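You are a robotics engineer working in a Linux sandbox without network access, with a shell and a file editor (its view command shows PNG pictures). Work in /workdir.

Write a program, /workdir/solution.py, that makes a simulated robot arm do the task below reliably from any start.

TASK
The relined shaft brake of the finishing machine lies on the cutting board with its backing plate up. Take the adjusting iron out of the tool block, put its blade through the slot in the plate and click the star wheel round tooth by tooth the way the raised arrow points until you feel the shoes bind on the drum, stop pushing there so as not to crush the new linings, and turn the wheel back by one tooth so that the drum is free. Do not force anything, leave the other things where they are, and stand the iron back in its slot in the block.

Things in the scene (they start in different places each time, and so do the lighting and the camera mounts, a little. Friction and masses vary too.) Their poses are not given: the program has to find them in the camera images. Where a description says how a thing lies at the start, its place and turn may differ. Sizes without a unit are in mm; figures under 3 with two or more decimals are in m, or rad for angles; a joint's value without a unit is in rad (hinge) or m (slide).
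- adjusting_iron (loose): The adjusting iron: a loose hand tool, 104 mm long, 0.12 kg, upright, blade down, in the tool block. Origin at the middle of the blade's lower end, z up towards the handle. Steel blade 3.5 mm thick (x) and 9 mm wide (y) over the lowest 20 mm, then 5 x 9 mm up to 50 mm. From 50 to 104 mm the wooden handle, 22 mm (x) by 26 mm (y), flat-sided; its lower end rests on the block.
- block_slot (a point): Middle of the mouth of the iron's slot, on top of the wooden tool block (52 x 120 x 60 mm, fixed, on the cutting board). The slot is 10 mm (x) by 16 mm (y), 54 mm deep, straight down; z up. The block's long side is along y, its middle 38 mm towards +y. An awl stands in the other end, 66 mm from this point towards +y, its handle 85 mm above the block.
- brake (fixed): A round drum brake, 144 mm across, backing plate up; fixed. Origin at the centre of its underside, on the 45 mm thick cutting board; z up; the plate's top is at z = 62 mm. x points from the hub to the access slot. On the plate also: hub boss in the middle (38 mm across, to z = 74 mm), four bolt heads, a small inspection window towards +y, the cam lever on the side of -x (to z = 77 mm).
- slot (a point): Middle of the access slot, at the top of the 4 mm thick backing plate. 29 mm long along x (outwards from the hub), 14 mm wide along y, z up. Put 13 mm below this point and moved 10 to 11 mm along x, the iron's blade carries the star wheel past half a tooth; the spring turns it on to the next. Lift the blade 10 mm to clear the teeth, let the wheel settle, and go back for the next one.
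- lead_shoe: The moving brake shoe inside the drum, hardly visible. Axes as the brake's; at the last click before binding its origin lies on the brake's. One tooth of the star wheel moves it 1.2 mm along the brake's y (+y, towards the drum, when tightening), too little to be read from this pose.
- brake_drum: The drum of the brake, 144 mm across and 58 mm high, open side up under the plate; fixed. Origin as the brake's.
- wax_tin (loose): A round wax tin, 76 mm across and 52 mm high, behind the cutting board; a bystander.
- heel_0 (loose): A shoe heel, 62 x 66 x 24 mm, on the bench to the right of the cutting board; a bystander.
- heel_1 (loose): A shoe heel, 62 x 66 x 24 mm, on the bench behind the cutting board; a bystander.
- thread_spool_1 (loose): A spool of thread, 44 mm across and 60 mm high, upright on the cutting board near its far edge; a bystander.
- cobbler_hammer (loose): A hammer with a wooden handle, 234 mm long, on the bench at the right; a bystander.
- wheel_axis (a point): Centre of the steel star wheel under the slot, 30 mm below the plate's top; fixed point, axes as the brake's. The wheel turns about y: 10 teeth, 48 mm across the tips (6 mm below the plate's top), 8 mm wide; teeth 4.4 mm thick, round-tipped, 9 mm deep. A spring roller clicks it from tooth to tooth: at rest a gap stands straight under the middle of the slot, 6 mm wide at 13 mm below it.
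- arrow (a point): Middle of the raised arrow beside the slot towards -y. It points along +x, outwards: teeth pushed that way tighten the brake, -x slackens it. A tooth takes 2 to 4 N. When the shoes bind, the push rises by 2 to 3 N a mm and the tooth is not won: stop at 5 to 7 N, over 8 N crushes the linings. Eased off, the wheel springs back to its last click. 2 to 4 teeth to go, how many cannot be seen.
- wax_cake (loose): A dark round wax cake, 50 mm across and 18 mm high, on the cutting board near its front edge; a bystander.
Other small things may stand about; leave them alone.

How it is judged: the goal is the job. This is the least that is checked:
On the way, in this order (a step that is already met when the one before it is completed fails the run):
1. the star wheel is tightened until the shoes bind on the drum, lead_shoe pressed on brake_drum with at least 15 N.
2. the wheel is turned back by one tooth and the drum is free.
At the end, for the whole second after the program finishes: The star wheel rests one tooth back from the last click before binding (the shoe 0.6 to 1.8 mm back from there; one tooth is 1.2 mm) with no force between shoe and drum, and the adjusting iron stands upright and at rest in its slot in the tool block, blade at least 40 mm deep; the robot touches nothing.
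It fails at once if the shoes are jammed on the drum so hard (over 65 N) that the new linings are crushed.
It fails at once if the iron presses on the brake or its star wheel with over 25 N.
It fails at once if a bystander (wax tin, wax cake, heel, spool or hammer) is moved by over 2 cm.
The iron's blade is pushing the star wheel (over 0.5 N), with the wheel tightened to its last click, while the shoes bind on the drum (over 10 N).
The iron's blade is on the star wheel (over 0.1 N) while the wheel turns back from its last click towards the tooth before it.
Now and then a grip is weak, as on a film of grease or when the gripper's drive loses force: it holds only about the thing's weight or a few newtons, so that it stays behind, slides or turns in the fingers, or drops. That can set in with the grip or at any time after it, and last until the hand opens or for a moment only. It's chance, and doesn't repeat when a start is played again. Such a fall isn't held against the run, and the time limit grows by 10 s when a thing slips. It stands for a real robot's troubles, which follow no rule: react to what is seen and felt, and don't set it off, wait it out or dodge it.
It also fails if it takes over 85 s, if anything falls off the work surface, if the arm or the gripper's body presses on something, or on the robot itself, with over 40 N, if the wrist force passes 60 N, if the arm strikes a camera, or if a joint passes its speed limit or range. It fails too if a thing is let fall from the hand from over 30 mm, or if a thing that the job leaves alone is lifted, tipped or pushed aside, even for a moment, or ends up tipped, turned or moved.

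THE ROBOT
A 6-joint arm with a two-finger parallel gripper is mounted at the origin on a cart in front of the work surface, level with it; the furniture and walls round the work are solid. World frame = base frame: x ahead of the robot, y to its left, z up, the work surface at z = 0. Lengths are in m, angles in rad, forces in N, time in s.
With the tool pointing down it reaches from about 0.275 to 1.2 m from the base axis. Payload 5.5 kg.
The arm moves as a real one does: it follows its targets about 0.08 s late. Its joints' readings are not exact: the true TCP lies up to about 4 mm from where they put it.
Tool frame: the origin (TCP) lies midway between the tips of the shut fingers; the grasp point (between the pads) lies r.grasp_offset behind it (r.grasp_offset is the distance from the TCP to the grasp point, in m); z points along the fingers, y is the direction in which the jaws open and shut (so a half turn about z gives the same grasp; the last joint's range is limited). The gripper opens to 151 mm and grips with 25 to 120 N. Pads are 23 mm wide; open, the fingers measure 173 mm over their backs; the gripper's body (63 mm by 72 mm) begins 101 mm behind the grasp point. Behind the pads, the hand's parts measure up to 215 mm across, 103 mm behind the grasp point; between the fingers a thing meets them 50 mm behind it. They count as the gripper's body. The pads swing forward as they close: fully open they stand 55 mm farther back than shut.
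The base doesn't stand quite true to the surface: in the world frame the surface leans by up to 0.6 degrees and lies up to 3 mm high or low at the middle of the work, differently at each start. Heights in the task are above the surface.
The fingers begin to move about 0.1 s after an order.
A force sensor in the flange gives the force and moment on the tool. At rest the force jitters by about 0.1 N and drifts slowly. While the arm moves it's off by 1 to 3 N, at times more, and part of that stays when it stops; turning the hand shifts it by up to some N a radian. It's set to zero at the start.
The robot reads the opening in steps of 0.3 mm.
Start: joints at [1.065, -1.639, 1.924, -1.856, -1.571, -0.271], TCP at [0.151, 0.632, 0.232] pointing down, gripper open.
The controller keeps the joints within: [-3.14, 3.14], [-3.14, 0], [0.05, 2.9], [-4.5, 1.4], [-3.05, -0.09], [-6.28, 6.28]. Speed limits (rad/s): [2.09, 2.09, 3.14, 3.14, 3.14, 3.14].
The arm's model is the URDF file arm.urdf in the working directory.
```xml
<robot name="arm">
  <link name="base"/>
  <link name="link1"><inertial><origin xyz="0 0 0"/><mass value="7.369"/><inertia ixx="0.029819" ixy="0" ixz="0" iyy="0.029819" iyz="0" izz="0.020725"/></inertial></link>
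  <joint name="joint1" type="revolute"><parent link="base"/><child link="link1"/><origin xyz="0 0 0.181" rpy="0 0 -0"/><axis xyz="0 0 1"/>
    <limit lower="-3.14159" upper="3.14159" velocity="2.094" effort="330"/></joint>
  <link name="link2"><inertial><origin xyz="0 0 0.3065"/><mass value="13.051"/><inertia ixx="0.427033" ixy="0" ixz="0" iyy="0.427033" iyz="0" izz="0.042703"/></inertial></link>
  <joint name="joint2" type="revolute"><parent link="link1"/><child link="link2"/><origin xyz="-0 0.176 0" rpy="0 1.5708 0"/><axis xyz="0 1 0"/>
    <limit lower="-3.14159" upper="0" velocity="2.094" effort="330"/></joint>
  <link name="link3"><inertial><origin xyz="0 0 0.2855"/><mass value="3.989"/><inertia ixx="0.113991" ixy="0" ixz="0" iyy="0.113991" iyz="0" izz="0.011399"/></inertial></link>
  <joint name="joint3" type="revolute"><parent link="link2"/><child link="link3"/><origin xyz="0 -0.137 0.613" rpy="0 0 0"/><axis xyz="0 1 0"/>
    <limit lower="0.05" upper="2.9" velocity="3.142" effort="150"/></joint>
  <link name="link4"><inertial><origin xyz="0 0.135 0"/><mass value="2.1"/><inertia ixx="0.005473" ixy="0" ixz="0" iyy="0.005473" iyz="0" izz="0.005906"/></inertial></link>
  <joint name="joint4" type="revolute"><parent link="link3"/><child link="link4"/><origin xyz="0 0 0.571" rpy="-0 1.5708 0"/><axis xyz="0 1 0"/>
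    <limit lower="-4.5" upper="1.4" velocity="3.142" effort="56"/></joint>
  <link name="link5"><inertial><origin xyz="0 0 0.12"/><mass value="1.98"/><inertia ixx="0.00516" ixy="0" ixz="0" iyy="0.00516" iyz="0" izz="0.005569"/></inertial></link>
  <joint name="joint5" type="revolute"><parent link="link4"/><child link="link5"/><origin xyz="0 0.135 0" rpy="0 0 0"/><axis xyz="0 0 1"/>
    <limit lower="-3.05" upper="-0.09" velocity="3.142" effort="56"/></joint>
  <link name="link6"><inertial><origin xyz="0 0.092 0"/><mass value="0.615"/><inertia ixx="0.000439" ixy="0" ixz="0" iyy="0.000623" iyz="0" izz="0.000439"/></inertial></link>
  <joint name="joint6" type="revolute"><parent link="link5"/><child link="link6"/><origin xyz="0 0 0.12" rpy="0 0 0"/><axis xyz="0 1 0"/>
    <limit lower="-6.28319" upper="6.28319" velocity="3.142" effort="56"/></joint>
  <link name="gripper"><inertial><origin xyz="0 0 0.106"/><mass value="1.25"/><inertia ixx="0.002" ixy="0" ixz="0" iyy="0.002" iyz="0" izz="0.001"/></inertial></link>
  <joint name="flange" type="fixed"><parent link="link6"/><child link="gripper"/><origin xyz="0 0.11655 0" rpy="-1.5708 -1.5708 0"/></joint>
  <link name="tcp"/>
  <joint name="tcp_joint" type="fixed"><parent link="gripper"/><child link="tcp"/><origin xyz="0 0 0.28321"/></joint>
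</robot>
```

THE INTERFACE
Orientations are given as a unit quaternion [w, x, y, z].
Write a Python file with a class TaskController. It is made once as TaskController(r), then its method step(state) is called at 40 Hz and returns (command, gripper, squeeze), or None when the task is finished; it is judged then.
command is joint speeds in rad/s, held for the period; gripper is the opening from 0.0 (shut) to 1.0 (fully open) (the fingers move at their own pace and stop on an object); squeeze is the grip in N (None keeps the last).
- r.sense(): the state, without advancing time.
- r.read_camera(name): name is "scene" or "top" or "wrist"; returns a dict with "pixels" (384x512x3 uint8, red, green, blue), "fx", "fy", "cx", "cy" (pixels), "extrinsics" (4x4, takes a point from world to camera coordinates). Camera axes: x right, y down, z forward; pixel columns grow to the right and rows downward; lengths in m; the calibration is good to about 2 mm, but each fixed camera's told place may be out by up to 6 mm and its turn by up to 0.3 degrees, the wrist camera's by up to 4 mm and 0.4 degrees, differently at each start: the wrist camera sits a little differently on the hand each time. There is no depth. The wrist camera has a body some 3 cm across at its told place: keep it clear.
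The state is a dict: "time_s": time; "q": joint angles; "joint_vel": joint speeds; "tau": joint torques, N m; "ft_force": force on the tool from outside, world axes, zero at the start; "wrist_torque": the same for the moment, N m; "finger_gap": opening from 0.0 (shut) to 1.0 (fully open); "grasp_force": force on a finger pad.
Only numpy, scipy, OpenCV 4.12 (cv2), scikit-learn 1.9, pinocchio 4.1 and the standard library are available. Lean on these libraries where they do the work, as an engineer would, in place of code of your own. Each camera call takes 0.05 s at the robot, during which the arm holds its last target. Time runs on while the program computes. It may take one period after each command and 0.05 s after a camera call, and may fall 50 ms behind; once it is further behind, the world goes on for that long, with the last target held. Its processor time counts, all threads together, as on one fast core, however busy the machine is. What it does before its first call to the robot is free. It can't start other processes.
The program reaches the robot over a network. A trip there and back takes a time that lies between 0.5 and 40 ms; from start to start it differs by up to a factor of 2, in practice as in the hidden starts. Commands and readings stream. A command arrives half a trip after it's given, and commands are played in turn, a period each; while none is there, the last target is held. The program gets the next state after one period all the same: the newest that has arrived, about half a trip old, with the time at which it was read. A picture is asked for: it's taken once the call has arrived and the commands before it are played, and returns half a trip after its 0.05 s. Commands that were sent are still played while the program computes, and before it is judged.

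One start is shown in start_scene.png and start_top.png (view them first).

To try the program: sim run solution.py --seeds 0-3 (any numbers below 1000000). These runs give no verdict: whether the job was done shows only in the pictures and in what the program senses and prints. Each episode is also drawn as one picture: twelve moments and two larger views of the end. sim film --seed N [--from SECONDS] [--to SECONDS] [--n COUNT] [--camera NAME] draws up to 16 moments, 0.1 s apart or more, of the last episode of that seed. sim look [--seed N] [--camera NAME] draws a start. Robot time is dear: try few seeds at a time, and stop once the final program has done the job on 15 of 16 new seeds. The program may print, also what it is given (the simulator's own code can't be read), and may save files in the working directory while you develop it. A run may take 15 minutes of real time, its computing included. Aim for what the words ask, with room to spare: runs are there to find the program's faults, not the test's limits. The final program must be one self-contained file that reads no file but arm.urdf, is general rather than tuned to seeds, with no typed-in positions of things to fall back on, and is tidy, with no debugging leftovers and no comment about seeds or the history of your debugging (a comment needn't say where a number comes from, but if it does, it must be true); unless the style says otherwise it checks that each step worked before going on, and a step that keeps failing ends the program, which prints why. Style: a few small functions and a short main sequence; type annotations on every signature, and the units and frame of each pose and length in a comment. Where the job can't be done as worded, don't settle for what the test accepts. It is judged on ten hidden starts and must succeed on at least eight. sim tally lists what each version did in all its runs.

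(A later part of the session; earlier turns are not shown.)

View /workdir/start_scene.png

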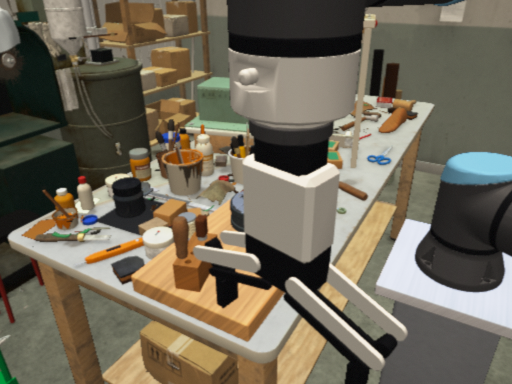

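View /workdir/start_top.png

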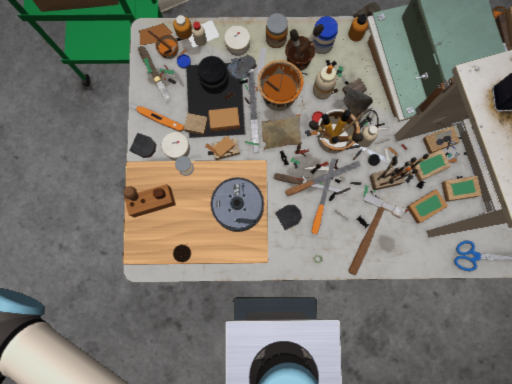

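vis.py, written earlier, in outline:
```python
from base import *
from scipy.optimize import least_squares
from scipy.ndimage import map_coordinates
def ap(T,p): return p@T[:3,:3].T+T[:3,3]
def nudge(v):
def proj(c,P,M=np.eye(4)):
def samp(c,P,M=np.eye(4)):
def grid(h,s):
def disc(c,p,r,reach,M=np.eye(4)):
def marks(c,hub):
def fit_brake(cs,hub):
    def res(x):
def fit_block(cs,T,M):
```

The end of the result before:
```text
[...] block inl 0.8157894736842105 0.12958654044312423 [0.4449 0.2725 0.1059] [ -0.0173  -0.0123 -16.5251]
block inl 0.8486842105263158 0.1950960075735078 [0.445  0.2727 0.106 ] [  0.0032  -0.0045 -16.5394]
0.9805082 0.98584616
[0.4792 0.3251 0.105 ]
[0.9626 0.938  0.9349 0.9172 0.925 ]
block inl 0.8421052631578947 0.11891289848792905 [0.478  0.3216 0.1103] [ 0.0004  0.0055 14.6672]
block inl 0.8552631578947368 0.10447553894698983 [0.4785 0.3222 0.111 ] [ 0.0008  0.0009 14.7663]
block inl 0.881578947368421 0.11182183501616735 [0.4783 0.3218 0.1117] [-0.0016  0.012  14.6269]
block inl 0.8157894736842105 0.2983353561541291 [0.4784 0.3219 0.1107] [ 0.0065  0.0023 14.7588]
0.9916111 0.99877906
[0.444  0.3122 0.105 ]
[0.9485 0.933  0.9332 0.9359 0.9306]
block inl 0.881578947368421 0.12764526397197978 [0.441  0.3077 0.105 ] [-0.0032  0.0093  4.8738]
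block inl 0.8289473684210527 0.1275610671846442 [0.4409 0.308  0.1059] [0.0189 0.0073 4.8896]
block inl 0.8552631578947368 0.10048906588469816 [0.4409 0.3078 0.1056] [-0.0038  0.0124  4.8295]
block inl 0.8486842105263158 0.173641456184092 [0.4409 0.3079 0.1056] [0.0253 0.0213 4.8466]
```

```bash
cd /workdir; (cat base.py; tail -n +2 vis.py; cat <<'E'
class TaskController(Base):
    name='g'
    def F(s):
        t=s.st['wrist_torque'];return np.array([-t[1]/.35,t[0]/.35,s.st['ft_force'][2]])
    def touch(s,d,v,lim,f=1.5):
        yield from s.wait(.3);F0=s.F();A=s.fk(s.q);n=0;i0=len(s.log)
        while n*v*DT<lim and np.linalg.norm(s.F()-F0)<f:
            n+=1;yield s.to(pose(d*n*v*DT)@A)
        p=s.fk(s.st['q']);yield from s.wait(.3)
        L=lambda T:(np.linalg.inv(s.slot)@T@np.linalg.inv(s.G))[:3,3]*1e3
        print('touch',i0,len(s.log),L(p),L(s.fk(s.st['q'])),L(s.fk(s.q)),s.slot[:3,:3].T@(s.F()-F0))
    def main(s):
        hub,blk=coarse(s.snap('top','top'));cs=[]
        for T in [pose(hub+[0,0,.055],.8),pose(hub+[0,-.08,.055]),pose(hub+[0,0,.055],-.8)]:
            yield from s.move(T@DOWN);yield from s.wait(.3);cs.append(s.snap('br'))
        B,M=fit_brake(cs,hub);print(B[:3,3]);cs=[]
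        yield from s.move(pose(hub+[0,0,.1])@DOWN)
        s.grip=.33
        for T in [blk@pose([0,-.06,.085]),blk@pose([0,-.005,.085])]:
            yield from s.move(T@DOWN);yield from s.wait(.3);cs.append(s.snap('blk'))
        blk=fit_block(cs,blk,M);G=s.G=pose([0,0,.068])@DOWN
        yield from s.move(blk@pose([0,0,.015])@G)
        yield from s.move(blk@pose([0,0,-.05])@G,.08);yield from s.wait(.3);s.snap('pre');print(s.F())
        s.grip=0;yield from s.wait(1);s.snap('held');print(s.F(),s.st['finger_gap']*151,s.st['grasp_force'])
        yield from s.move(blk@pose([0,0,.03])@G,.06);yield from s.wait(.3);s.snap('lift');print(s.F())
        S=s.slot=B@pose([.038,0,0])
        yield from s.move(blk@pose([0,-.05,.03])@G,.15);yield from s.wait(.3);s.snap('board');s.snap('sc','scene')
        yield from s.move(S@pose([0,.018,.03])@G,.15)
        yield from s.move(S@pose([0,.018,.005])@G,.05);yield from s.wait(.3);s.snap('plate')
        yield from s.touch(-S[:3,2],.002,.01)
        yield from s.move(S@pose([0,.018,.005])@G,.05)
        yield from s.move(S@pose([0,0,.004])@G,.05);yield from s.wait(.3);s.snap('slot')
        yield from s.touch(-S[:3,2],.003,.007);C=s.fk(s.q);s.snap('in')
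        for d in(S[:3,1],-S[:3,1],S[:3,0],-S[:3,0]):
            yield from s.touch(d,.004,.016,1);yield from s.move(C,.03)
        yield from s.touch(-S[:3,2],.003,.010);s.snap('deep')
        yield from s.touch(S[:3,0],.003,.0105,5.5);s.snap('push')
        yield from s.touch(S[:3,2],.01,.0105,5.5)
        yield from s.move(S@pose([0,0,.03])@G,.05)
        yield from s.move(blk@pose([0,0,.03])@G,.15)
        yield from s.move(blk@pose([0,0,.004])@G,.05)
        yield from s.touch(-blk[:3,2],.02,.052,3)
        yield from s.touch(-blk[:3,2],.003,.004,1)
        s.grip=.33;yield from s.wait(.7)
        yield from s.move(blk@pose([0,0,.03])@G,.1);s.snap('end')
E
) > p2.py; sim run p2.py --seeds 0-2
```

```text
seed 0: ran (51.18 s, 0.25 s of it while the program computed)
  peaks (forces smoothed over 0.04 s; joint_speed as a share of its limit): {'wrist_N': 17.1, 'joint_speed': 0.72}
  printed:
    0.9805082 0.98584616
    [0.9755 0.9392 0.9463 0.9201 0.9081] 24.0
    [0.9743 0.9594 0.9524 0.969  0.9672] 24.0
    [0.9752 0.9439 0.8988 0.9114 0.9136] 24.0
    rms 0.28706823938287906 [-0.9038  4.505   3.6714  6.0352 -1.9093 -9.3623 -0.4068  2.1296 -0.2963 -1.5252 -0.3617 -1.1871]
    [0.4123 0.1177 0.1107]
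    block inl 0.7894736842105263 0.11442571729401746 [0.4782 0.3247 0.1095] [ 0.0068  0.0081 14.6461]
    [-0.2892 -0.0354  0.2557]
    [-0.0607  0.0936  3.8109] 20.222785145888597 60.31502723693848
    [-0.2493 -0.0081 -1.5192]
    touch 560 620 [-0.1024 18.049   2.6374] [ 0.0038 17.9955  2.6257] [-0.  18.   2.6] [-0.4768  0.1662  2.0126]
    touch 668 774 [-0.1151  0.0639 -2.9559] [-0.1158  0.0632 -3.1766] [ 0.   -0.   -3.05] [ 0.0005 -0.024   0.1146]
    touch 786 825 [-0.1106  2.4129 -3.1605] [-0.1076  2.602  -3.1398] [ 0.    2.7  -3.05] [-0.1034 -1.9866 -0.2119]
    touch 846 893 [-0.1161 -3.0948 -3.1862] [-0.1233 -3.2773 -3.2128] [ 0.   -3.5  -3.05] [ 0.0325  1.8545 -0.2312]
    touch 914 1059 [12.8606  0.0617 -3.1854] [12.982   0.0884 -3.2855] [13.3  -0.   -3.05] [-2.0735 -0.0811  0.189 ]
    touch 1089 1232 [-12.885    0.0621  -3.1623] [-13.0159   0.0421  -3.0721] [-13.1   -0.    -3.05] [2.0572 0.0128 0.036 ]
    touch 1262 1407 [ -0.0933   0.0495 -12.9044] [  0.0492  -0.0315 -12.9382] [  0.     -0.    -13.025] [-0.6932  0.2697  3.3346]
    touch 1419 1571 [ 10.3495   0.0342 -13.0498] [ 10.5036   0.0366 -13.0739] [ 10.5    -0.    -13.025] [ 1.6956 -0.3116 -3.485 ]
    touch 1583 1637 [10.385   0.0546 -3.3855] [10.3863  0.0603 -2.6471] [10.5   -0.    -2.525] [-0.9556 -0.0559  0.014 ]
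    touch 1750 1866 [104.5376 163.3428 -49.0779] [105.587  163.2255 -49.4   ] [104.6727 163.3182 -50.4243] [-4.5027  0.4593 16.2736]
    touch 1878 1892 [105.59   163.2267 -49.4097] [105.697  163.216  -49.4229] [104.6724 163.3173 -50.5743] [-0.557   0.0435  2.3628]
    d/g_86394.pkl
seed 1: ran (52.38 s, 0.24 s of it while the program computed)
  peaks (forces smoothed over 0.04 s; joint_speed as a share of its limit): {'wrist_N': 7.21, 'joint_speed': 0.73}
  printed:
    0.977054 0.97984594
    [0.9744 0.8828 0.8997 0.889  0.8386] -4.0
    [0.9807 0.9405 0.9373 0.9468 0.9453] -4.0
    [0.9768 0.8922 0.8802 0.8642 0.8985] -4.0
    rms 0.27298947859630146 [  0.5911   4.9704   1.3878   7.0036   1.5841 -10.4802  -3.2484   1.5411   0.1077  -1.4924  -2.5408  -2.5686]
    [0.3959 0.1429 0.1084]
    block inl 0.9078947368421053 0.10999931702536478 [0.4495 0.2735 0.1052] [ -0.0665  -0.0058 -16.6173]
    [-0.0339  0.0223  0.4674]
    [0.0332 0.2512 4.3709] 20.222785145888597 60.19976735115051
    [-0.0821 -0.0262 -1.6751]
    touch 530 659 [-0.0727 17.9957 -0.7677] [ 0.0433 18.0043 -0.7832] [ 0.   18.   -0.85] [-0.6257 -0.0075  1.9687]
    touch 707 813 [-0.1088 -0.0018 -2.9318] [-0.1115 -0.0015 -3.1539] [ 0.    0.   -3.05] [-0.0142 -0.0245  0.6214]
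    touch 825 866 [-0.1045  2.5471 -3.1496] [-0.0997  2.7404 -3.144 ] [ 0.    2.9  -3.05] [-0.1751 -1.9775  0.0107]
    touch 887 933 [-0.1075 -3.0444 -3.15  ] [-0.111  -3.2353 -3.1476] [-0.   -3.4  -3.05] [-0.0062  2.1392 -0.2672]
    touch 954 1102 [13.1286 -0.0026 -3.1841] [13.2386  0.0044 -3.292 ] [13.6   0.   -3.05] [-2.3084 -0.0174  0.1665]
    touch 1133 1273 [-12.5861  -0.0008  -3.1413] [-12.7079  -0.0089  -3.0428] [-12.8    0.    -3.05] [ 1.8859 -0.0253 -0.2425]
    touch 1303 1449 [ -0.1121  -0.002  -12.9828] [ -0.1144  -0.0023 -13.206 ] [  0.   -0.  -13.1] [-0.0597 -0.0417  0.01  ]
    touch 1461 1613 [ 10.1682  -0.0032 -13.2025] [ 10.5764  -0.0082 -13.0992] [ 10.5   0.  -13.1] [ 1.6088 -0.0473 -0.4807]
    touch 1625 1679 [10.3895 -0.0037 -3.4396] [10.3934 -0.0016 -2.7004] [10.5  0.  -2.6] [-1.6871 -0.1339 -0.8278]
    touch 1777 1893 [  4.9199 134.014  -50.6453] [  4.9128 133.999  -52.1266] [  5.0336 134.0372 -52.0141] [-0.0791  0.0368  0.2828]
    touch 1905 1940 [  4.9562 133.9959 -53.5884] [  5.1335 134.0609 -53.6028] [  5.0361 134.0232 -53.739 ] [-1.0771 -0.2244  3.775 ]
    d/g_79770.pkl
seed 2: ran (50.29 s, 0.26 s of it while the program computed)
  peaks (forces smoothed over 0.04 s; joint_speed as a share of its limit): {'wrist_N': 7.9, 'joint_speed': 0.68}
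  printed:
    0.9916111 0.99877906
    [0.9573 0.9406 0.9541 0.937  0.9308] 13.000000000000002
    [0.9665 0.9661 0.9598 0.9766 0.9795] 13.000000000000002
    [0.9587 0.9389 0.8963 0.9304 0.945 ] 12.0
    rms 0.2802205701747101 [-1.6488  2.3504 -0.38    6.7037 -1.8824 -1.8863  0.299   2.2411  0.7973 -2.7507 -1.1883  3.1327]
    [0.4839 0.1339 0.1066]
    block inl 0.8552631578947368 0.16427504414675415 [0.4405 0.3114 0.1056] [0.0503 0.0095 5.0473]
    [-0.0601 -0.0284  0.2986]
    [-0.2058  0.0728  4.0441] 20.222785145888597 60.63299775123596
    [-0.0518  0.0073 -1.6174]
    touch 555 662 [-0.1061 18.0263  0.2915] [ 0.0039 17.9986  0.277 ] [ 0.   18.    0.25] [-0.5053  0.1359  1.9092]
    touch 710 816 [-0.1128  0.0331 -2.942 ] [-0.1141  0.0313 -3.164 ] [-0.    0.   -3.05] [ 0.0216 -0.021  -0.4705]
    touch 828 869 [-0.1104  2.5703 -3.1527] [-0.1066  2.7521 -3.1391] [-0.    2.9  -3.05] [-0.104  -2.0881 -0.015 ]
    touch 890 936 [-0.1106 -3.0158 -3.1657] [-0.1144 -3.1978 -3.174 ] [ 0.   -3.4  -3.05] [0.0524 2.0197 0.7301]
    touch 957 1102 [12.8478  0.0302 -3.1809] [12.9541  0.0504 -3.2875] [13.3   0.   -3.05] [-2.1593 -0.0741  0.0585]
    touch 1132 1275 [-12.8879   0.0298  -3.1494] [-13.0047   0.0139  -3.049 ] [-13.1    0.    -3.05] [ 1.9923 -0.0053 -0.4217]
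    touch 1305 1356 [-0.0728  0.0206 -5.8273] [ 0.0692 -0.013  -5.8821] [ 0.     0.    -5.975] [-0.5957  0.183   2.7004]
    touch 1368 1520 [10.1677  0.0311 -6.0859] [10.3867  0.0306 -6.0889] [10.5    0.    -5.975] [ 0.4882 -0.2329 -2.6204]
    touch 1532 1586 [10.3866  0.0268  3.6745] [10.3904  0.0302  4.4136] [10.5    0.     4.525] [-0.0259  0.0535 -0.6348]
    touch 1693 1809 [-40.9    182.3569 -48.86  ] [-40.9134 182.3474 -50.343 ] [-40.7839 182.3581 -50.2256] [ 0.022   0.0095 -0.0528]
    touch 1821 1856 [-40.8935 182.3402 -51.8184] [-40.7018 182.357  -51.8293] [-40.7872 182.348  -51.9506] [-1.1209 -0.038   3.6827]
    d/g_90911.pkl
seed 0 drawn, picture: /workdir/pics/film_8_0.png
seed 1 drawn, picture: /workdir/pics/film_8_1.png
seed 2 drawn, picture: /workdir/pics/film_8_2.png
3 run
```

```bash
cd /workdir; cat > t4.py <<'E'
from vis import *
import glob
rows=[]
for f in ['86394','79770','90911']:
    p,l=pickle.load(open(f'd/g_{f}.pkl','rb'))
    rows.append(np.hstack([cv2.putText(cv2.resize(c['pixels'][160:270,210:275,::-1].copy(),None,fx=4,fy=4,interpolation=cv2.INTER_CUBIC),c['tag'],(5,20),0,.7,(0,0,255),2) for c in p if c['tag'] in('pre','held','board','plate','slot','deep','push')]))
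cv2.imwrite('m.png',np.vstack(rows))
m=pin.buildModelFromUrdf('arm.urdf');d=m.createData()
def fk(q):pin.framesForwardKinematics(m,d,q);return d.oMf[m.getFrameId('tcp')].translation.copy()
for f,a,b,k in [('90911',1335,1400,2),('79770',1461,1680,4),('86394',290,560,6),('86394',1461,1570,4)]:
    p,l=pickle.load(open(f'd/g_{f}.pkl','rb'));print(f)
    for e in l[a:b:k]:
        t=e['wrist_torque']-l[a]['wrist_torque'];print('%.2f'%e['time_s'],((fk(e['q'])-fk(l[a]['q']))*1e3).round(2),(e['ft_force']-l[a]['ft_force']).round(2),(np.array([-t[1],t[0]])/.35).round(2),round(e['grasp_force'],1),round(e['finger_gap']*151,1))
E
python3 t4.py
```

View /workdir/m.png

```text
90911
34.34 [0. 0. 0.] [0. 0. 0.] [-0.  0.] 59.9 20.2
34.39 [-0.    0.   -0.15] [-0.01  0.13 -0.35] [ 0.02 -0.01] 59.9 20.2
34.44 [ 0.   0.  -0.3] [ 0.    0.13 -0.13] [ 0.02 -0.03] 59.9 20.2
34.49 [ 0.    0.   -0.45] [ 0.2   0.1  -0.07] [-0.03 -0.04] 59.9 20.2
34.54 [ 0.04  0.   -0.56] [-0.29  0.07  1.46] [-0.33 -0.01] 60.2 20.2
34.59 [ 0.1  -0.   -0.62] [-0.24  0.45  2.24] [-0.59 -0.03] 60.3 20.2
34.64 [ 0.14  0.   -0.62] [-0.51 -0.09  2.54] [-0.55  0.04] 60.3 20.2
34.69 [ 0.16  0.   -0.62] [-0.14  0.16  2.27] [-0.48  0.03] 60.3 20.2
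34.74 [ 0.16  0.   -0.62] [-0.79  0.22  2.31] [-0.53  0.06] 60.3 20.2
34.79 [ 0.16  0.   -0.61] [-0.49 -0.04  2.61] [-0.62  0.06] 60.3 20.2
34.84 [ 0.16  0.   -0.62] [-0.34  0.02  2.48] [-0.56  0.04] 60.3 20.2
34.94 [ 0.17  0.   -0.61] [-0.48  0.19  2.15] [-0.56  0.01] 60.3 20.2
34.99 [ 0.16  0.   -0.62] [-0.56  0.37  2.62] [-0.57  0.1 ] 60.3 20.2
35.04 [ 0.16  0.   -0.61] [-0.12  0.19  2.34] [-0.54  0.03] 60.3 20.2
35.09 [ 0.16  0.   -0.62] [-0.21  0.05  2.54] [-0.53  0.02] 60.3 20.2
35.14 [ 0.16  0.   -0.61] [-0.4   0.08  2.46] [-0.55  0.08] 60.3 20.2
35.19 [ 0.16  0.   -0.62] [-0.33  0.34  2.67] [-0.52  0.07] 60.3 20.2
35.24 [ 0.17  0.01 -0.62] [-0.47 -0.01  2.36] [-0.62  0.01] 60.3 20.2
35.29 [ 0.26  0.02 -0.61] [-0.73  0.09  2.49] [-0.59  0.06] 60.3 20.2
35.34 [ 0.39  0.05 -0.61] [-0.38 -0.25  2.26] [-0.48  0.03] 60.3 20.2
35.39 [ 0.54  0.09 -0.61] [-0.55  0.19  2.26] [-0.48  0.11] 60.3 20.2
35.44 [ 0.69  0.12 -0.6 ] [-0.35 -0.01  2.52] [-0.4   0.12] 60.3 20.2
35.49 [ 0.84  0.15 -0.6 ] [ 0.02 -0.09  2.43] [-0.31  0.11] 60.3 20.2
35.54 [ 0.99  0.19 -0.6 ] [-0.3   0.19  2.03] [-0.24  0.12] 60.3 20.2
35.59 [ 1.14  0.22 -0.6 ] [-0.45 -0.05  2.24] [-0.22  0.19] 60.3 20.2
35.64 [ 1.29  0.26 -0.6 ] [0.11 0.06 2.11] [-0.14  0.12] 60.3 20.2
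35.69 [ 1.44  0.29 -0.6 ] [0.37 0.13 1.66] [-0.09  0.19] 60.3 20.2
35.74 [ 1.58  0.33 -0.6 ] [0.01 0.39 1.79] [-0.03  0.18] 60.3 20.2
35.79 [ 1.73  0.36 -0.6 ] [0.42 0.28 2.04] [0.07 0.19] 60.3 20.2
35.84 [ 1.88  0.4  -0.61] [0.38 0.34 1.75] [0.07 0.2 ] 60.2 20.2
35.89 [ 2.02  0.43 -0.61] [0.57 0.24 1.76] [0.14 0.24] 60.2 20.2
35.94 [ 2.17  0.46 -0.61] [0.29 0.42 1.46] [0.19 0.21] 60.2 20.2
35.99 [ 2.31  0.5  -0.62] [0.85 0.4  1.63] [0.24 0.26] 60.2 20.2
79770
37.52 [0. 0. 0.] [0. 0. 0.] [-0.  0.] 59.8 20.2
37.62 [ 0.16 -0.01  0.  ] [ 0.45 -0.39  0.24] [-0.01 -0.02] 59.8 20.2
37.73 [ 0.45 -0.04  0.  ] [-0.15 -0.13 -0.08] [-0.03 -0.01] 59.8 20.2
37.83 [ 0.75 -0.06  0.  ] [ 0.01 -0.15  0.29] [ 0.01 -0.03] 59.8 20.2
37.92 [ 1.05 -0.08  0.  ] [-0.21  0.24  0.05] [-0.05 -0.08] 59.8 20.2
38.02 [ 1.35 -0.11 -0.  ] [-0.13 -0.18 -0.11] [-0.02  0.01] 59.8 20.2
38.12 [ 1.65 -0.13  0.  ] [-0.34  0.06 -0.08] [-0.05 -0.01] 59.8 20.2
38.23 [ 1.94 -0.15 -0.  ] [ 0.43  0.27 -0.47] [-0.26 -0.04] 59.8 20.2
38.33 [ 2.17 -0.17 -0.04] [-0.61 -0.16 -0.07] [-1.36  0.08] 59.9 20.2
38.42 [ 2.39 -0.19 -0.08] [-1.38 -0.1   0.67] [-2.62  0.12] 60.0 20.2
38.52 [ 2.61 -0.2  -0.11] [-2.3   0.    1.28] [-3.37  0.18] 60.0 20.2
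38.62 [ 2.89 -0.22 -0.14] [-2.14  0.06  0.42] [-3.27  0.16] 60.0 20.2
38.73 [ 3.16 -0.24 -0.17] [-2.34  0.32  0.4 ] [-3.18  0.12] 60.0 20.2
38.83 [ 3.44 -0.27 -0.19] [-1.65  0.51  0.14] [-2.98  0.2 ] 60.0 20.2
38.92 [ 3.76 -0.29 -0.18] [-1.7  -0.15  0.06] [-2.82  0.11] 60.0 20.2
39.02 [ 4.09 -0.32 -0.16] [-1.75  0.27  0.22] [-2.58  0.13] 60.0 20.2
39.12 [ 4.41 -0.34 -0.15] [-1.37  0.29  0.5 ] [-2.35  0.17] 59.9 20.2
39.23 [ 4.73 -0.37 -0.14] [-1.26  0.38  0.68] [-2.18  0.14] 59.9 20.2
39.33 [ 5.05 -0.4  -0.12] [-1.57  0.62  0.11] [-2.    0.12] 59.9 20.2
39.42 [ 5.37 -0.42 -0.11] [-1.55  0.23 -0.17] [-1.88  0.11] 59.9 20.2
39.52 [ 5.68 -0.45 -0.1 ] [-1.31  0.55  0.06] [-1.66  0.11] 59.9 20.2
39.62 [ 6.   -0.48 -0.09] [-1.09  0.28  0.48] [-1.49  0.09] 59.9 20.2
39.73 [ 6.31 -0.5  -0.08] [-1.01  0.48 -0.05] [-1.37  0.12] 59.9 20.2
39.83 [ 6.63 -0.53 -0.07] [-1.11  0.27  0.09] [-1.25  0.09] 59.9 20.2
39.92 [ 6.94 -0.55 -0.06] [-1.    0.09 -0.08] [-1.04  0.09] 59.9 20.2
40.02 [ 7.25 -0.58 -0.05] [-1.03 -0.04 -0.01] [-0.93  0.03] 59.9 20.2
40.12 [ 7.56 -0.6  -0.05] [-0.97  0.36 -0.48] [-0.75  0.03] 59.9 20.2
40.23 [ 7.87 -0.63 -0.04] [-0.84  0.46 -0.45] [-0.66  0.05] 59.9 20.2
40.33 [ 8.18 -0.65 -0.04] [-0.9   0.52 -0.5 ] [-0.55  0.03] 59.9 20.2
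40.42 [ 8.49 -0.68 -0.03] [-0.58  0.4  -0.13] [-0.43  0.03] 59.9 20.2
40.52 [ 8.8  -0.71 -0.03] [-0.35  0.45 -0.59] [-0.29 -0.  ] 59.9 20.2
40.62 [ 9.11 -0.73 -0.02] [ 0.08  0.45 -0.17] [-0.2  -0.04] 59.9 20.2
40.73 [ 9.41 -0.76 -0.02] [-0.64  0.07 -0.47] [-0.13 -0.02] 59.9 20.2
40.83 [ 9.72 -0.78 -0.01] [-0.    0.53 -0.25] [-0.01 -0.05] 59.9 20.2
40.92 [10.02 -0.8  -0.01] [-0.12  0.57  0.17] [ 0.01 -0.04] 59.9 20.2
41.02 [10.32 -0.83 -0.02] [ 0.06  0.5  -0.33] [-0.01 -0.  ] 59.9 20.2
41.12 [10.46 -0.84 -0.02] [ 0.26  0.26 -0.39] [-0.05 -0.04] 59.9 20.2
41.23 [10.62 -0.86  0.07] [ 1.19 -0.07 -0.31] [ 1.62 -0.11] 60.0 20.2
41.38 [10.63 -0.86  0.09] [ 1.03  0.35 -0.16] [ 1.64 -0.12] 60.0 20.2
41.48 [10.63 -0.86  0.09] [ 1.06  0.02 -0.24] [ 1.61 -0.14] 60.0 20.2
41.58 [10.62 -0.86  0.09] [ 1.01  0.43 -0.43] [ 1.64 -0.14] 60.0 20.2
41.67 [10.63 -0.86  0.09] [ 1.35  0.34 -0.26] [ 1.67 -0.12] 60.0 20.2
41.77 [10.57 -0.86  0.6 ] [ 1.41  0.44 -0.42] [ 1.75 -0.16] 60.0 20.2
41.88 [10.59 -0.87  1.57] [ 1.49 -0.27 -0.49] [ 1.42 -0.19] 60.0 20.2
41.98 [10.6  -0.88  2.58] [ 1.37  0.18 -0.36] [ 1.35 -0.17] 60.0 20.2
42.08 [10.59 -0.89  3.58] [0.47 0.08 0.05] [ 0.88 -0.13] 60.0 20.2
42.17 [10.5  -0.88  4.53] [ 0.2  -0.07 -0.36] [-0.04 -0.04] 60.0 20.2
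42.27 [10.47 -0.88  5.5 ] [ 0.44  0.1  -0.  ] [ 0.02 -0.1 ] 60.0 20.2
42.38 [10.47 -0.89  6.5 ] [ 0.09 -0.04 -0.43] [-0.04 -0.05] 60.0 20.2
42.48 [10.48 -0.9   7.5 ] [ 0.67 -0.01 -0.8 ] [-0.01 -0.04] 60.0 20.2
42.58 [10.48 -0.91  8.5 ] [ 0.36  0.25 -0.63] [-0.   -0.06] 60.0 20.2
42.67 [10.48 -0.91  9.5 ] [-0.33  0.24 -0.86] [-0.04 -0.08] 60.0 20.2
42.77 [10.53 -0.92 10.37] [-0.2  -0.16 -1.24] [ 0.02 -0.  ] 60.0 20.2
42.88 [10.5  -0.92 10.5 ] [-0.31 -0.38 -1.01] [-0.02 -0.07] 60.0 20.2
42.98 [10.48 -0.92 10.49] [ 0.05  0.   -0.93] [-0.06 -0.07] 60.0 20.2
86394
7.80 [0. 0. 0.] [0. 0. 0.] [-0.  0.] 0.0 49.9
7.95 [-1.38  2.62  1.46] [-1.09  0.36  0.36] [-0.09  0.15] 0.0 49.9
8.10 [-2.12  4.39  2.24] [-0.4   0.58  1.08] [-0.07  0.15] 0.0 49.9
8.25 [-1.95  4.48 -4.  ] [-0.96 -0.64  1.93] [-0.11  0.08] 0.0 49.9
8.40 [ -2.     4.46 -21.18] [-1.13 -0.1   1.81] [-0.14  0.15] 0.0 49.9
8.55 [ -2.23   4.38 -42.56] [-1.   -0.03 -0.22] [-0.09  0.1 ] 0.0 49.9
8.70 [ -2.45   4.3  -57.95] [-1.01 -0.28 -0.13] [-0.13  0.08] 0.0 49.9
8.85 [ -2.44   4.31 -62.54] [-0.99  0.44  0.04] [-0.08  0.08] 0.0 49.9
9.00 [ -2.25   4.37 -62.54] [-1.13  0.19  0.6 ] [-0.11  0.09] 0.0 49.9
9.21 [ -2.22   4.38 -62.5 ] [-1.38 -0.07  0.55] [-0.09  0.09] 0.0 49.9
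9.36 [ -2.23   4.38 -62.5 ] [-1.26  0.39  0.38] [-0.1   0.09] 0.0 35.5
9.51 [ -1.88   4.49 -62.13] [-0.3   0.32  3.89] [0.41 0.37] 60.2 20.2
9.66 [ -1.87   4.49 -62.13] [-0.49 -0.17  3.99] [0.07 0.26] 60.3 20.2
9.81 [ -1.87   4.49 -62.13] [-0.65 -0.08  4.19] [0.08 0.24] 60.3 20.2
9.96 [ -1.87   4.5  -62.13] [-0.32 -0.06  4.25] [0.1  0.24] 60.3 20.2
10.11 [ -1.87   4.5  -62.13] [-0.87  0.22  4.24] [0.12 0.23] 60.3 20.2
10.31 [ -1.88   4.49 -62.11] [0.09 0.03 2.29] [0.87 0.49] 60.2 20.2
10.46 [ -2.42   4.32 -61.05] [-0.75  0.3  -1.75] [-0.09  0.07] 59.6 20.2
10.61 [ -2.48   4.3  -54.96] [-0.75 -0.54 -1.99] [-0.06  0.06] 59.6 20.2
10.76 [ -2.45   4.31 -43.43] [-1.89 -0.63 -0.92] [-0.11  0.1 ] 59.6 20.2
10.91 [ -2.38   4.33 -28.04] [ 0.25 -0.37 -1.92] [-0.05  0.13] 63.9 19.9
11.06 [ -2.29   4.36 -11.59] [-0.43  0.13 -1.06] [-0.1   0.05] 64.0 19.9
11.21 [-2.22  4.38  2.76] [-1.43  1.04 -1.81] [-0.11  0.12] 64.0 19.9
11.36 [-2.19  4.39 12.51] [-1.54  0.08 -1.07] [-0.1   0.09] 64.0 19.9
11.51 [-2.2   4.38 16.81] [-0.9   0.26 -1.79] [-0.05  0.07] 64.0 19.9
11.66 [-2.28  4.36 17.4 ] [-0.94  0.23 -1.21] [-0.07  0.11] 64.0 19.9
11.81 [-2.32  4.34 17.37] [-0.89  0.39 -1.52] [-0.04  0.09] 64.0 19.9
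12.01 [-2.17  3.8  17.36] [-1.25  1.12 -2.08] [-0.27  0.89] 64.0 19.9
12.16 [  1.66 -10.98  17.35] [-1.35  2.33 -1.99] [-0.27  0.83] 64.0 19.9
12.31 [  8.45 -36.7   17.36] [-0.29 -1.7  -0.96] [ 0.27 -1.11] 64.0 19.9
12.46 [ 10.35 -43.98  17.37] [-1.41  0.41 -1.32] [-0.04 -0.17] 64.0 19.9
12.61 [ 10.34 -44.06  17.36] [-0.89  0.48 -1.12] [-0.06  0.12] 64.0 19.9
12.86 [ 10.25 -44.2   17.36] [-0.85  0.97 -1.44] [0.03 0.43] 64.0 19.9
13.01 [  7.48 -51.22  17.42] [ 0.36  1.18 -0.86] [0.27 1.05] 64.0 19.9
13.16 [ -1.99 -75.15  17.69] [ 0.05  1.67 -0.34] [0.15 0.77] 64.0 19.9
13.31 [ -16.38 -111.46   18.14] [-0.93  0.12 -1.72] [-0.23  0.06] 64.0 19.9
13.46 [ -30.27 -146.26   18.51] [-2.13 -0.43  0.25] [-0.44 -0.73] 64.0 19.9
13.61 [ -38.46 -166.8    18.73] [-2.13 -1.1  -1.35] [-0.52 -0.86] 64.0 19.9
13.76 [ -40.29 -171.47   18.73] [-1.36  0.01 -1.06] [-0.2  -0.11] 64.0 19.9
13.91 [ -40.14 -171.53   14.33] [-2.02 -0.29  0.62] [-0.14  0.06] 64.0 19.9
14.06 [ -40.38 -171.39    1.75] [-1.87  1.04 -0.87] [-0.19  0.02] 64.0 19.9
14.21 [ -40.68 -171.35   -5.91] [-1.54 -0.15 -1.04] [-0.22 -0.02] 64.0 19.9
14.36 [ -40.47 -171.36   -6.33] [-1.98 -0.18 -0.81] [-0.18 -0.02] 64.0 19.9
14.56 [ -40.42 -171.36   -6.29] [-1.82 -0.46 -0.32] [-0.19 -0.01] 64.0 19.9
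14.71 [ -40.42 -171.36   -6.28] [-1.65 -0.22 -0.6 ] [-0.2  -0.04] 64.0 19.9
86394
37.53 [0. 0. 0.] [0. 0. 0.] [-0.  0.] 64.6 19.9
37.63 [ 0.27  0.13 -0.02] [ 0.44 -0.21 -0.56] [0.36 0.07] 64.6 19.9
37.73 [ 0.54  0.26 -0.04] [ 0.04  0.23 -0.79] [0.54 0.17] 64.5 19.9
37.83 [ 0.8   0.38 -0.06] [ 0.45  0.42 -1.2 ] [0.77 0.26] 64.4 19.9
37.93 [ 1.07  0.51 -0.08] [ 0.25  0.24 -1.77] [0.96 0.4 ] 64.4 19.9
38.03 [ 1.32  0.63 -0.1 ] [ 0.55  0.82 -2.43] [1.12 0.45] 64.3 19.9
38.13 [ 1.58  0.76 -0.12] [ 0.31  0.44 -2.61] [1.24 0.5 ] 64.3 19.9
38.23 [ 1.85  0.89 -0.14] [ 0.87  0.23 -2.77] [1.36 0.64] 64.2 19.9
38.33 [ 2.11  1.02 -0.16] [ 1.68  0.66 -3.42] [1.57 0.78] 64.2 19.9
38.43 [ 2.4   1.14 -0.15] [ 1.48  0.36 -2.73] [1.75 0.79] 64.2 19.9
38.53 [ 2.68  1.27 -0.15] [ 1.45  1.1  -2.98] [1.86 0.9 ] 64.2 19.9
38.63 [ 2.97  1.39 -0.14] [ 1.19  1.32 -3.5 ] [2.01 1.  ] 64.2 19.9
38.73 [ 3.26  1.52 -0.13] [ 1.53  1.46 -3.42] [2.16 1.07] 64.1 19.9
38.83 [ 3.55  1.64 -0.13] [ 1.64  1.14 -3.4 ] [2.37 1.14] 64.1 19.9
38.93 [ 3.83  1.76 -0.12] [ 1.79  1.39 -3.98] [2.4  1.16] 64.1 19.9
39.03 [ 4.1   1.88 -0.12] [ 1.85  1.25 -3.76] [2.35 1.24] 64.1 19.9
39.13 [ 4.43  2.02 -0.1 ] [ 2.44  2.3  -3.66] [3.4  1.68] 64.1 19.9
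39.23 [ 4.74  2.14 -0.07] [ 1.98  2.37 -3.97] [3.43 1.62] 64.1 19.9
39.33 [ 5.03  2.26 -0.06] [ 2.23  2.28 -3.53] [3.48 1.69] 64.1 19.9
39.43 [ 5.31  2.38 -0.06] [ 2.65  1.73 -3.6 ] [3.61 1.73] 64.1 19.9
39.53 [ 5.6   2.51 -0.05] [ 2.54  1.96 -3.9 ] [3.69 1.78] 64.1 19.9
39.63 [ 5.88  2.63 -0.04] [ 2.77  2.26 -3.51] [3.78 1.84] 64.1 19.9
39.73 [ 6.16  2.75 -0.04] [ 2.8   2.09 -3.38] [3.87 1.86] 64.1 19.9
39.83 [ 6.45  2.87 -0.03] [ 3.11  2.35 -3.77] [4.05 1.96] 64.1 19.9
39.93 [ 6.74  3.   -0.02] [ 3.07  2.39 -3.1 ] [4.14 2.  ] 64.1 19.9
40.03 [ 6.95  3.08 -0.02] [ 2.39  2.42 -3.63] [3.35 1.62] 64.1 19.9
40.13 [ 6.96  3.09 -0.04] [ 2.46  2.12 -3.8 ] [3.3  1.63] 64.2 19.9
40.23 [ 6.96  3.09 -0.04] [ 2.55  2.07 -3.48] [3.29 1.58] 64.2 19.9
```

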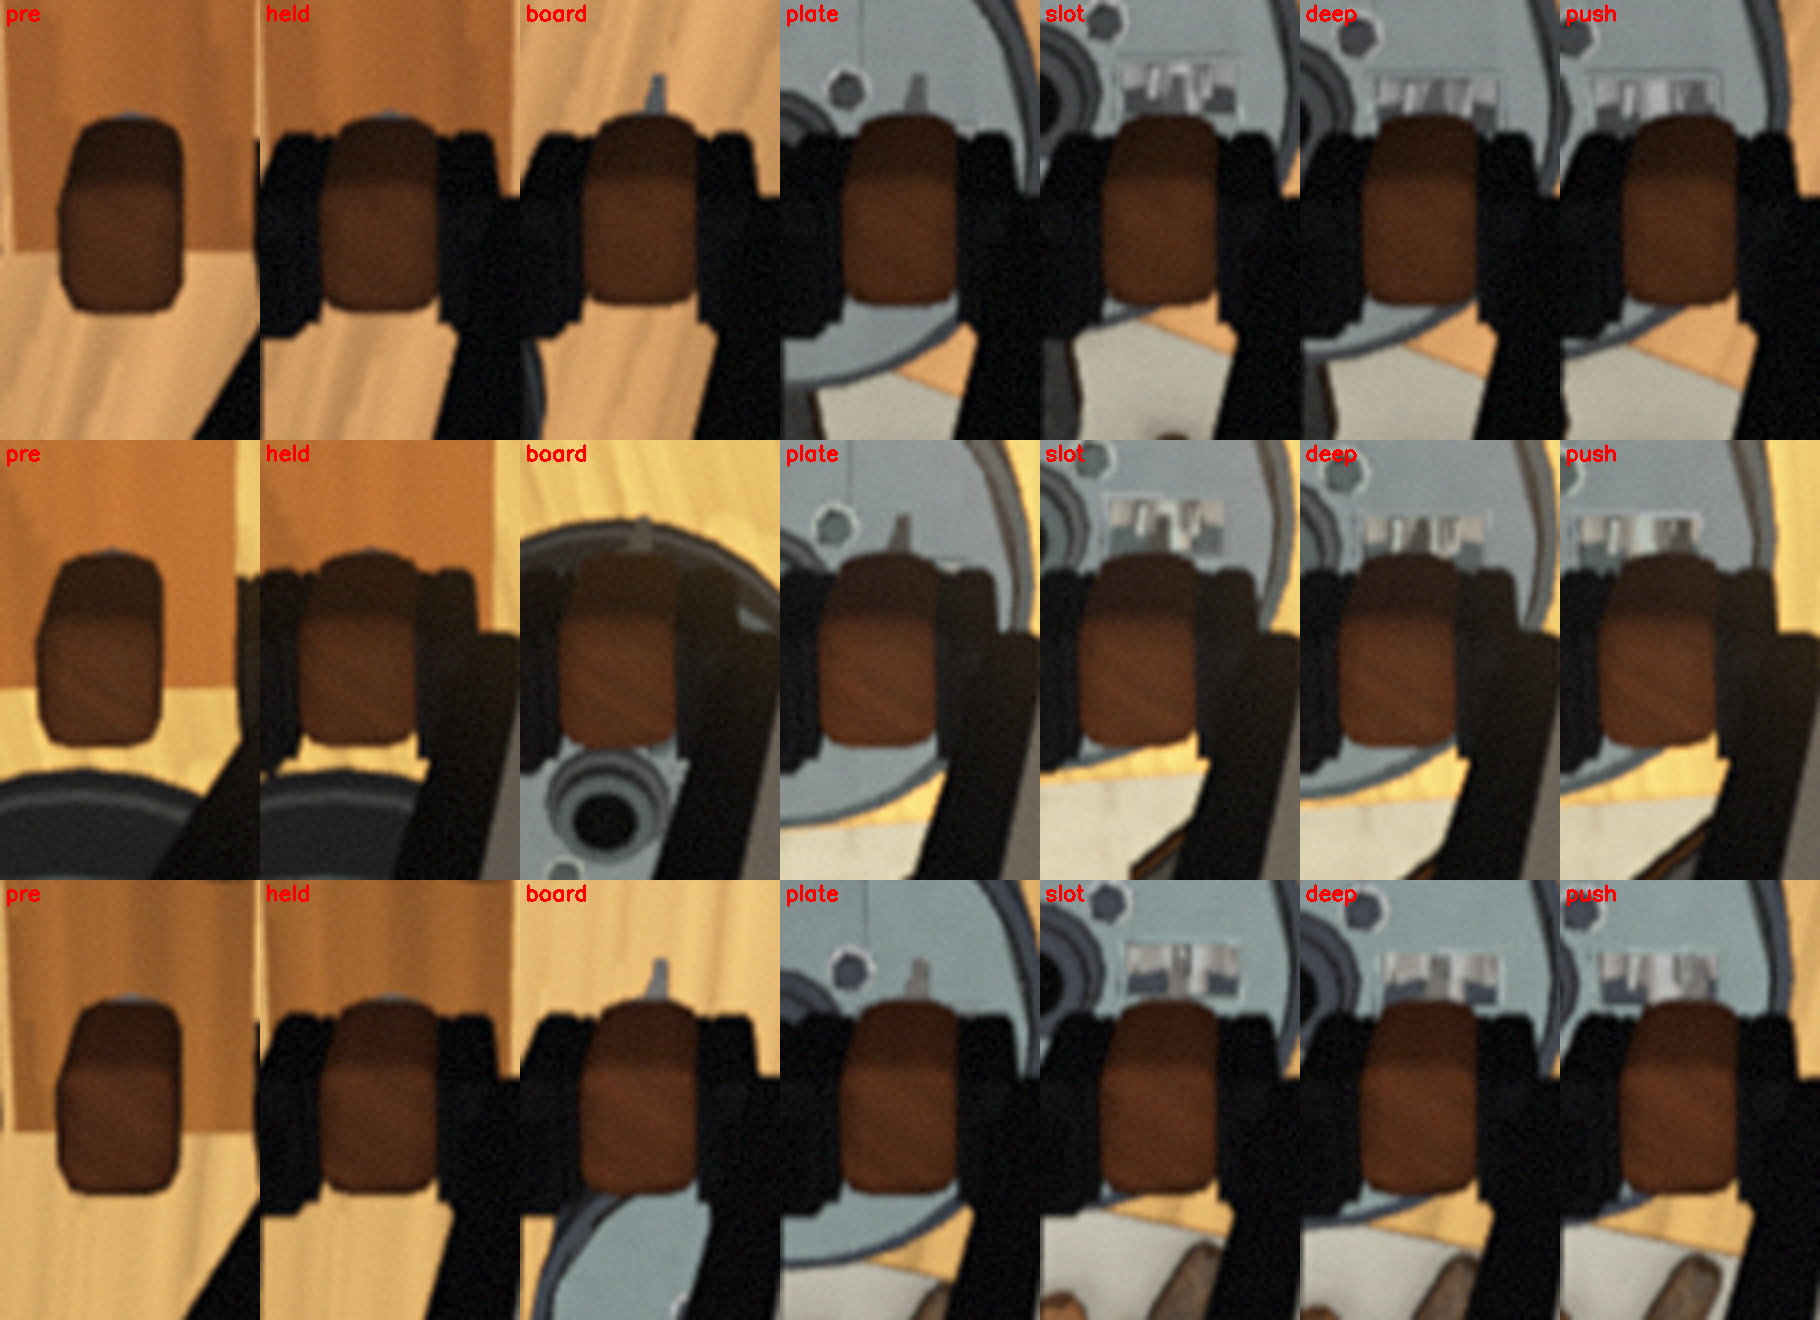

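```bash
cd /workdir; cat > t5.py <<'E'
from vis import *
import vis
rows=[];data=[]
for f in ['86394','79770','90911']:
    p,l=pickle.load(open(f'd/g_{f}.pkl','rb'));hub,_=coarse(p[0]);B,M=fit_brake(p[1:4],hub);S=B@pose([.038,0,0])
    data.append((p[1:4],[marks(c,hub)[1] for c in p[1:4]],B,M))
    cs=p[1:4]+[c for c in p if c['tag'] in('slot','in','deep')]
    rows.append(np.hstack([samp(c,ap(S,grid(.02,.000125)+[0,0,-.006]),M)[::-1,:,::-1] for c in cs]))
    F=np.array([e['ft_force'] for e in l]);T=np.array([e['wrist_torque'] for e in l])
    from scipy.ndimage import uniform_filter1d as u
    F=(u(F,5,0)-u(F,81,0))[750:1600];T=(u(T,5,0)-u(T,81,0))[750:1600]
    print('lever',1/np.polyfit(-T[:,1],F[:,0],1)[0],1/np.polyfit(T[:,0],F[:,1],1)[0])
    if f=='86394':
        for e in l[398:416]:print(e['time_s'],e['ft_force'],e['grasp_force'],e['finger_gap']*151)
cv2.imwrite('m.png',np.vstack(rows))
def mk(x):return np.array([[0,0,x[0]],[x[1],x[2],4],[x[3],x[4],4],[x[3],-x[4],4],[x[1],-x[2],4]])/1e3
def res(x):
    o=[x[5:]*.3]
    for i,(cs,ob,B,M) in enumerate(data):
        v=x[5+12*i:17+12*i]/1e3
        o+=[(proj(c,ap(B@nudge(v[:6]),mk(x)),nudge(v[6:])@M)-a).ravel()/.15 for c,a in zip(cs,ob)]
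    return np.concatenate(o)
r=least_squares(res,np.r_[12,20,18.7,-18.3,20.3,np.zeros(36)]);print(r.x[:5],r.x[5:].reshape(3,12),(r.fun[36:]*.15).reshape(-1,10).round(2),sep='\n')
E
python3 t5.py
```

View /workdir/m.png

```text
0.9805082 0.98584616
[0.9755 0.9392 0.9463 0.9201 0.9081] 24.0
[0.9743 0.9594 0.9524 0.969  0.9672] 24.0
[0.9752 0.9439 0.8988 0.9114 0.9136] 24.0
rms 0.28706823938287906 [-0.9038  4.505   3.6714  6.0352 -1.9093 -9.3623 -0.4068  2.1296 -0.2963 -1.5252 -0.3617 -1.1871]
lever 0.4661557112174169 0.43703700396907236
10.6083 [-2.1628 -0.7212 -2.3992] 59.62945818901062 20.222785145888597
10.6333 [-1.6073 -1.0949 -2.0119] 59.630430936813354 20.222785145888597
10.6583 [-1.3139 -1.0469 -1.8894] 59.6307510137558 20.222785145888597
10.6833 [-1.6302 -0.1042 -1.3083] 59.63118374347687 20.222785145888597
10.7083 [-2.3267 -0.58   -1.5299] 59.63129997253418 20.222785145888597
10.7333 [-2.1729 -0.5403 -2.3751] 59.624521136283875 20.222785145888597
10.7583 [-3.303  -0.8199 -1.3326] 59.631532430648804 20.222785145888597
10.7833 [-3.4283 -0.8721 -1.9572] 59.632383584976196 20.222785145888597
10.8083 [-3.0691 -1.0014 -1.4547] 30.706422328948975 21.142002652519896
10.8333 [-2.9049 -0.4914 -2.15  ] 15.747052431106567 21.448408488063663
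10.8583 [-2.9319 -0.496  -1.6957] 12.225598096847534 21.75481432360743
10.8833 [-2.1806 -0.1285 -2.5909] 59.20761287212372 19.91637931034483
10.9083 [-1.1636 -0.5527 -2.3291] 63.949517011642456 19.91637931034483
10.9333 [-2.1495 -0.8676 -2.7847] 63.95236015319824 19.91637931034483
10.9583 [-1.3472  0.0237 -2.503 ] 63.954834938049316 19.91637931034483
10.9833 [-1.9099 -0.4025 -1.988 ] 63.95638346672058 19.91637931034483
11.0083 [-2.3288 -0.3182 -1.9598] 63.95627975463867 19.91637931034483
11.0333 [-2.2258 -0.7303 -1.4835] 63.957170248031616 19.91637931034483
0.977054 0.97984594
[0.9744 0.8828 0.8997 0.889  0.8386] -4.0
[0.9807 0.9405 0.9373 0.9468 0.9453] -4.0
[0.9768 0.8922 0.8802 0.8642 0.8985] -4.0
rms 0.27298947859630146 [  0.5911   4.9704   1.3878   7.0036   1.5841 -10.4802  -3.2484   1.5411   0.1077  -1.4924  -2.5408  -2.5686]
lever 0.48075174934384585 0.41695422135063975
0.9916111 0.99877906
[0.9573 0.9406 0.9541 0.937  0.9308] 13.000000000000002
[0.9665 0.9661 0.9598 0.9766 0.9795] 13.000000000000002
[0.9587 0.9389 0.8963 0.9304 0.945 ] 12.0
rms 0.2802205701747101 [-1.6488  2.3504 -0.38    6.7037 -1.8824 -1.8863  0.299   2.2411  0.7973 -2.7507 -1.1883  3.1327]
lever 0.39964125952486657 0.3503714739472458
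[ 12.7584  19.6137  18.3315 -18.1149  20.0176]
[[ 0.075  -0.0631  0.5564  0.3253  0.2531 -0.1377  0.4111 -0.0509 -0.5989  0.3148 -1.2449 -0.4329]
 [ 0.0683 -0.0306  0.5345 -0.4974  0.0657 -0.2747  0.3325 -0.2157 -0.6248 -0.301  -0.9266 -0.5658]
 [ 0.0786 -0.0499  0.5088  0.4217 -0.522   0.394   0.4292 -0.3834 -0.6512 -0.9416 -1.3356  0.1105]]
[[-0.07  0.07  0.16 -0.03 -0.1  -0.01  0.02 -0.08  0.01  0.03]
 [-0.02  0.04  0.    0.02  0.11 -0.06 -0.07  0.11 -0.02 -0.07]
 [ 0.07 -0.04 -0.11 -0.13  0.09 -0.04  0.1   0.08 -0.16  0.12]
 [ 0.01 -0.03  0.16  0.2  -0.12  0.07 -0.08 -0.12  0.02 -0.11]
 [ 0.1  -0.05  0.04 -0.02 -0.01  0.06 -0.1   0.15 -0.02 -0.19]
 [ 0.05  0.05 -0.16  0.03  0.19 -0.17  0.05  0.04 -0.11  0.07]
 [-0.04 -0.01 -0.01  0.    0.01  0.15  0.08 -0.03 -0.02 -0.13]
 [-0.07 -0.02  0.1  -0.12 -0.    0.01 -0.05  0.09 -0.    0.06]
 [ 0.   -0.04 -0.09  0.02  0.09 -0.11  0.02  0.19 -0.01 -0.05]]
[ WARN:0@1.288] global loadsave.cpp:1063 imwrite_ Unsupported depth image for selected encoder is fallbacked to CV_8U.
```

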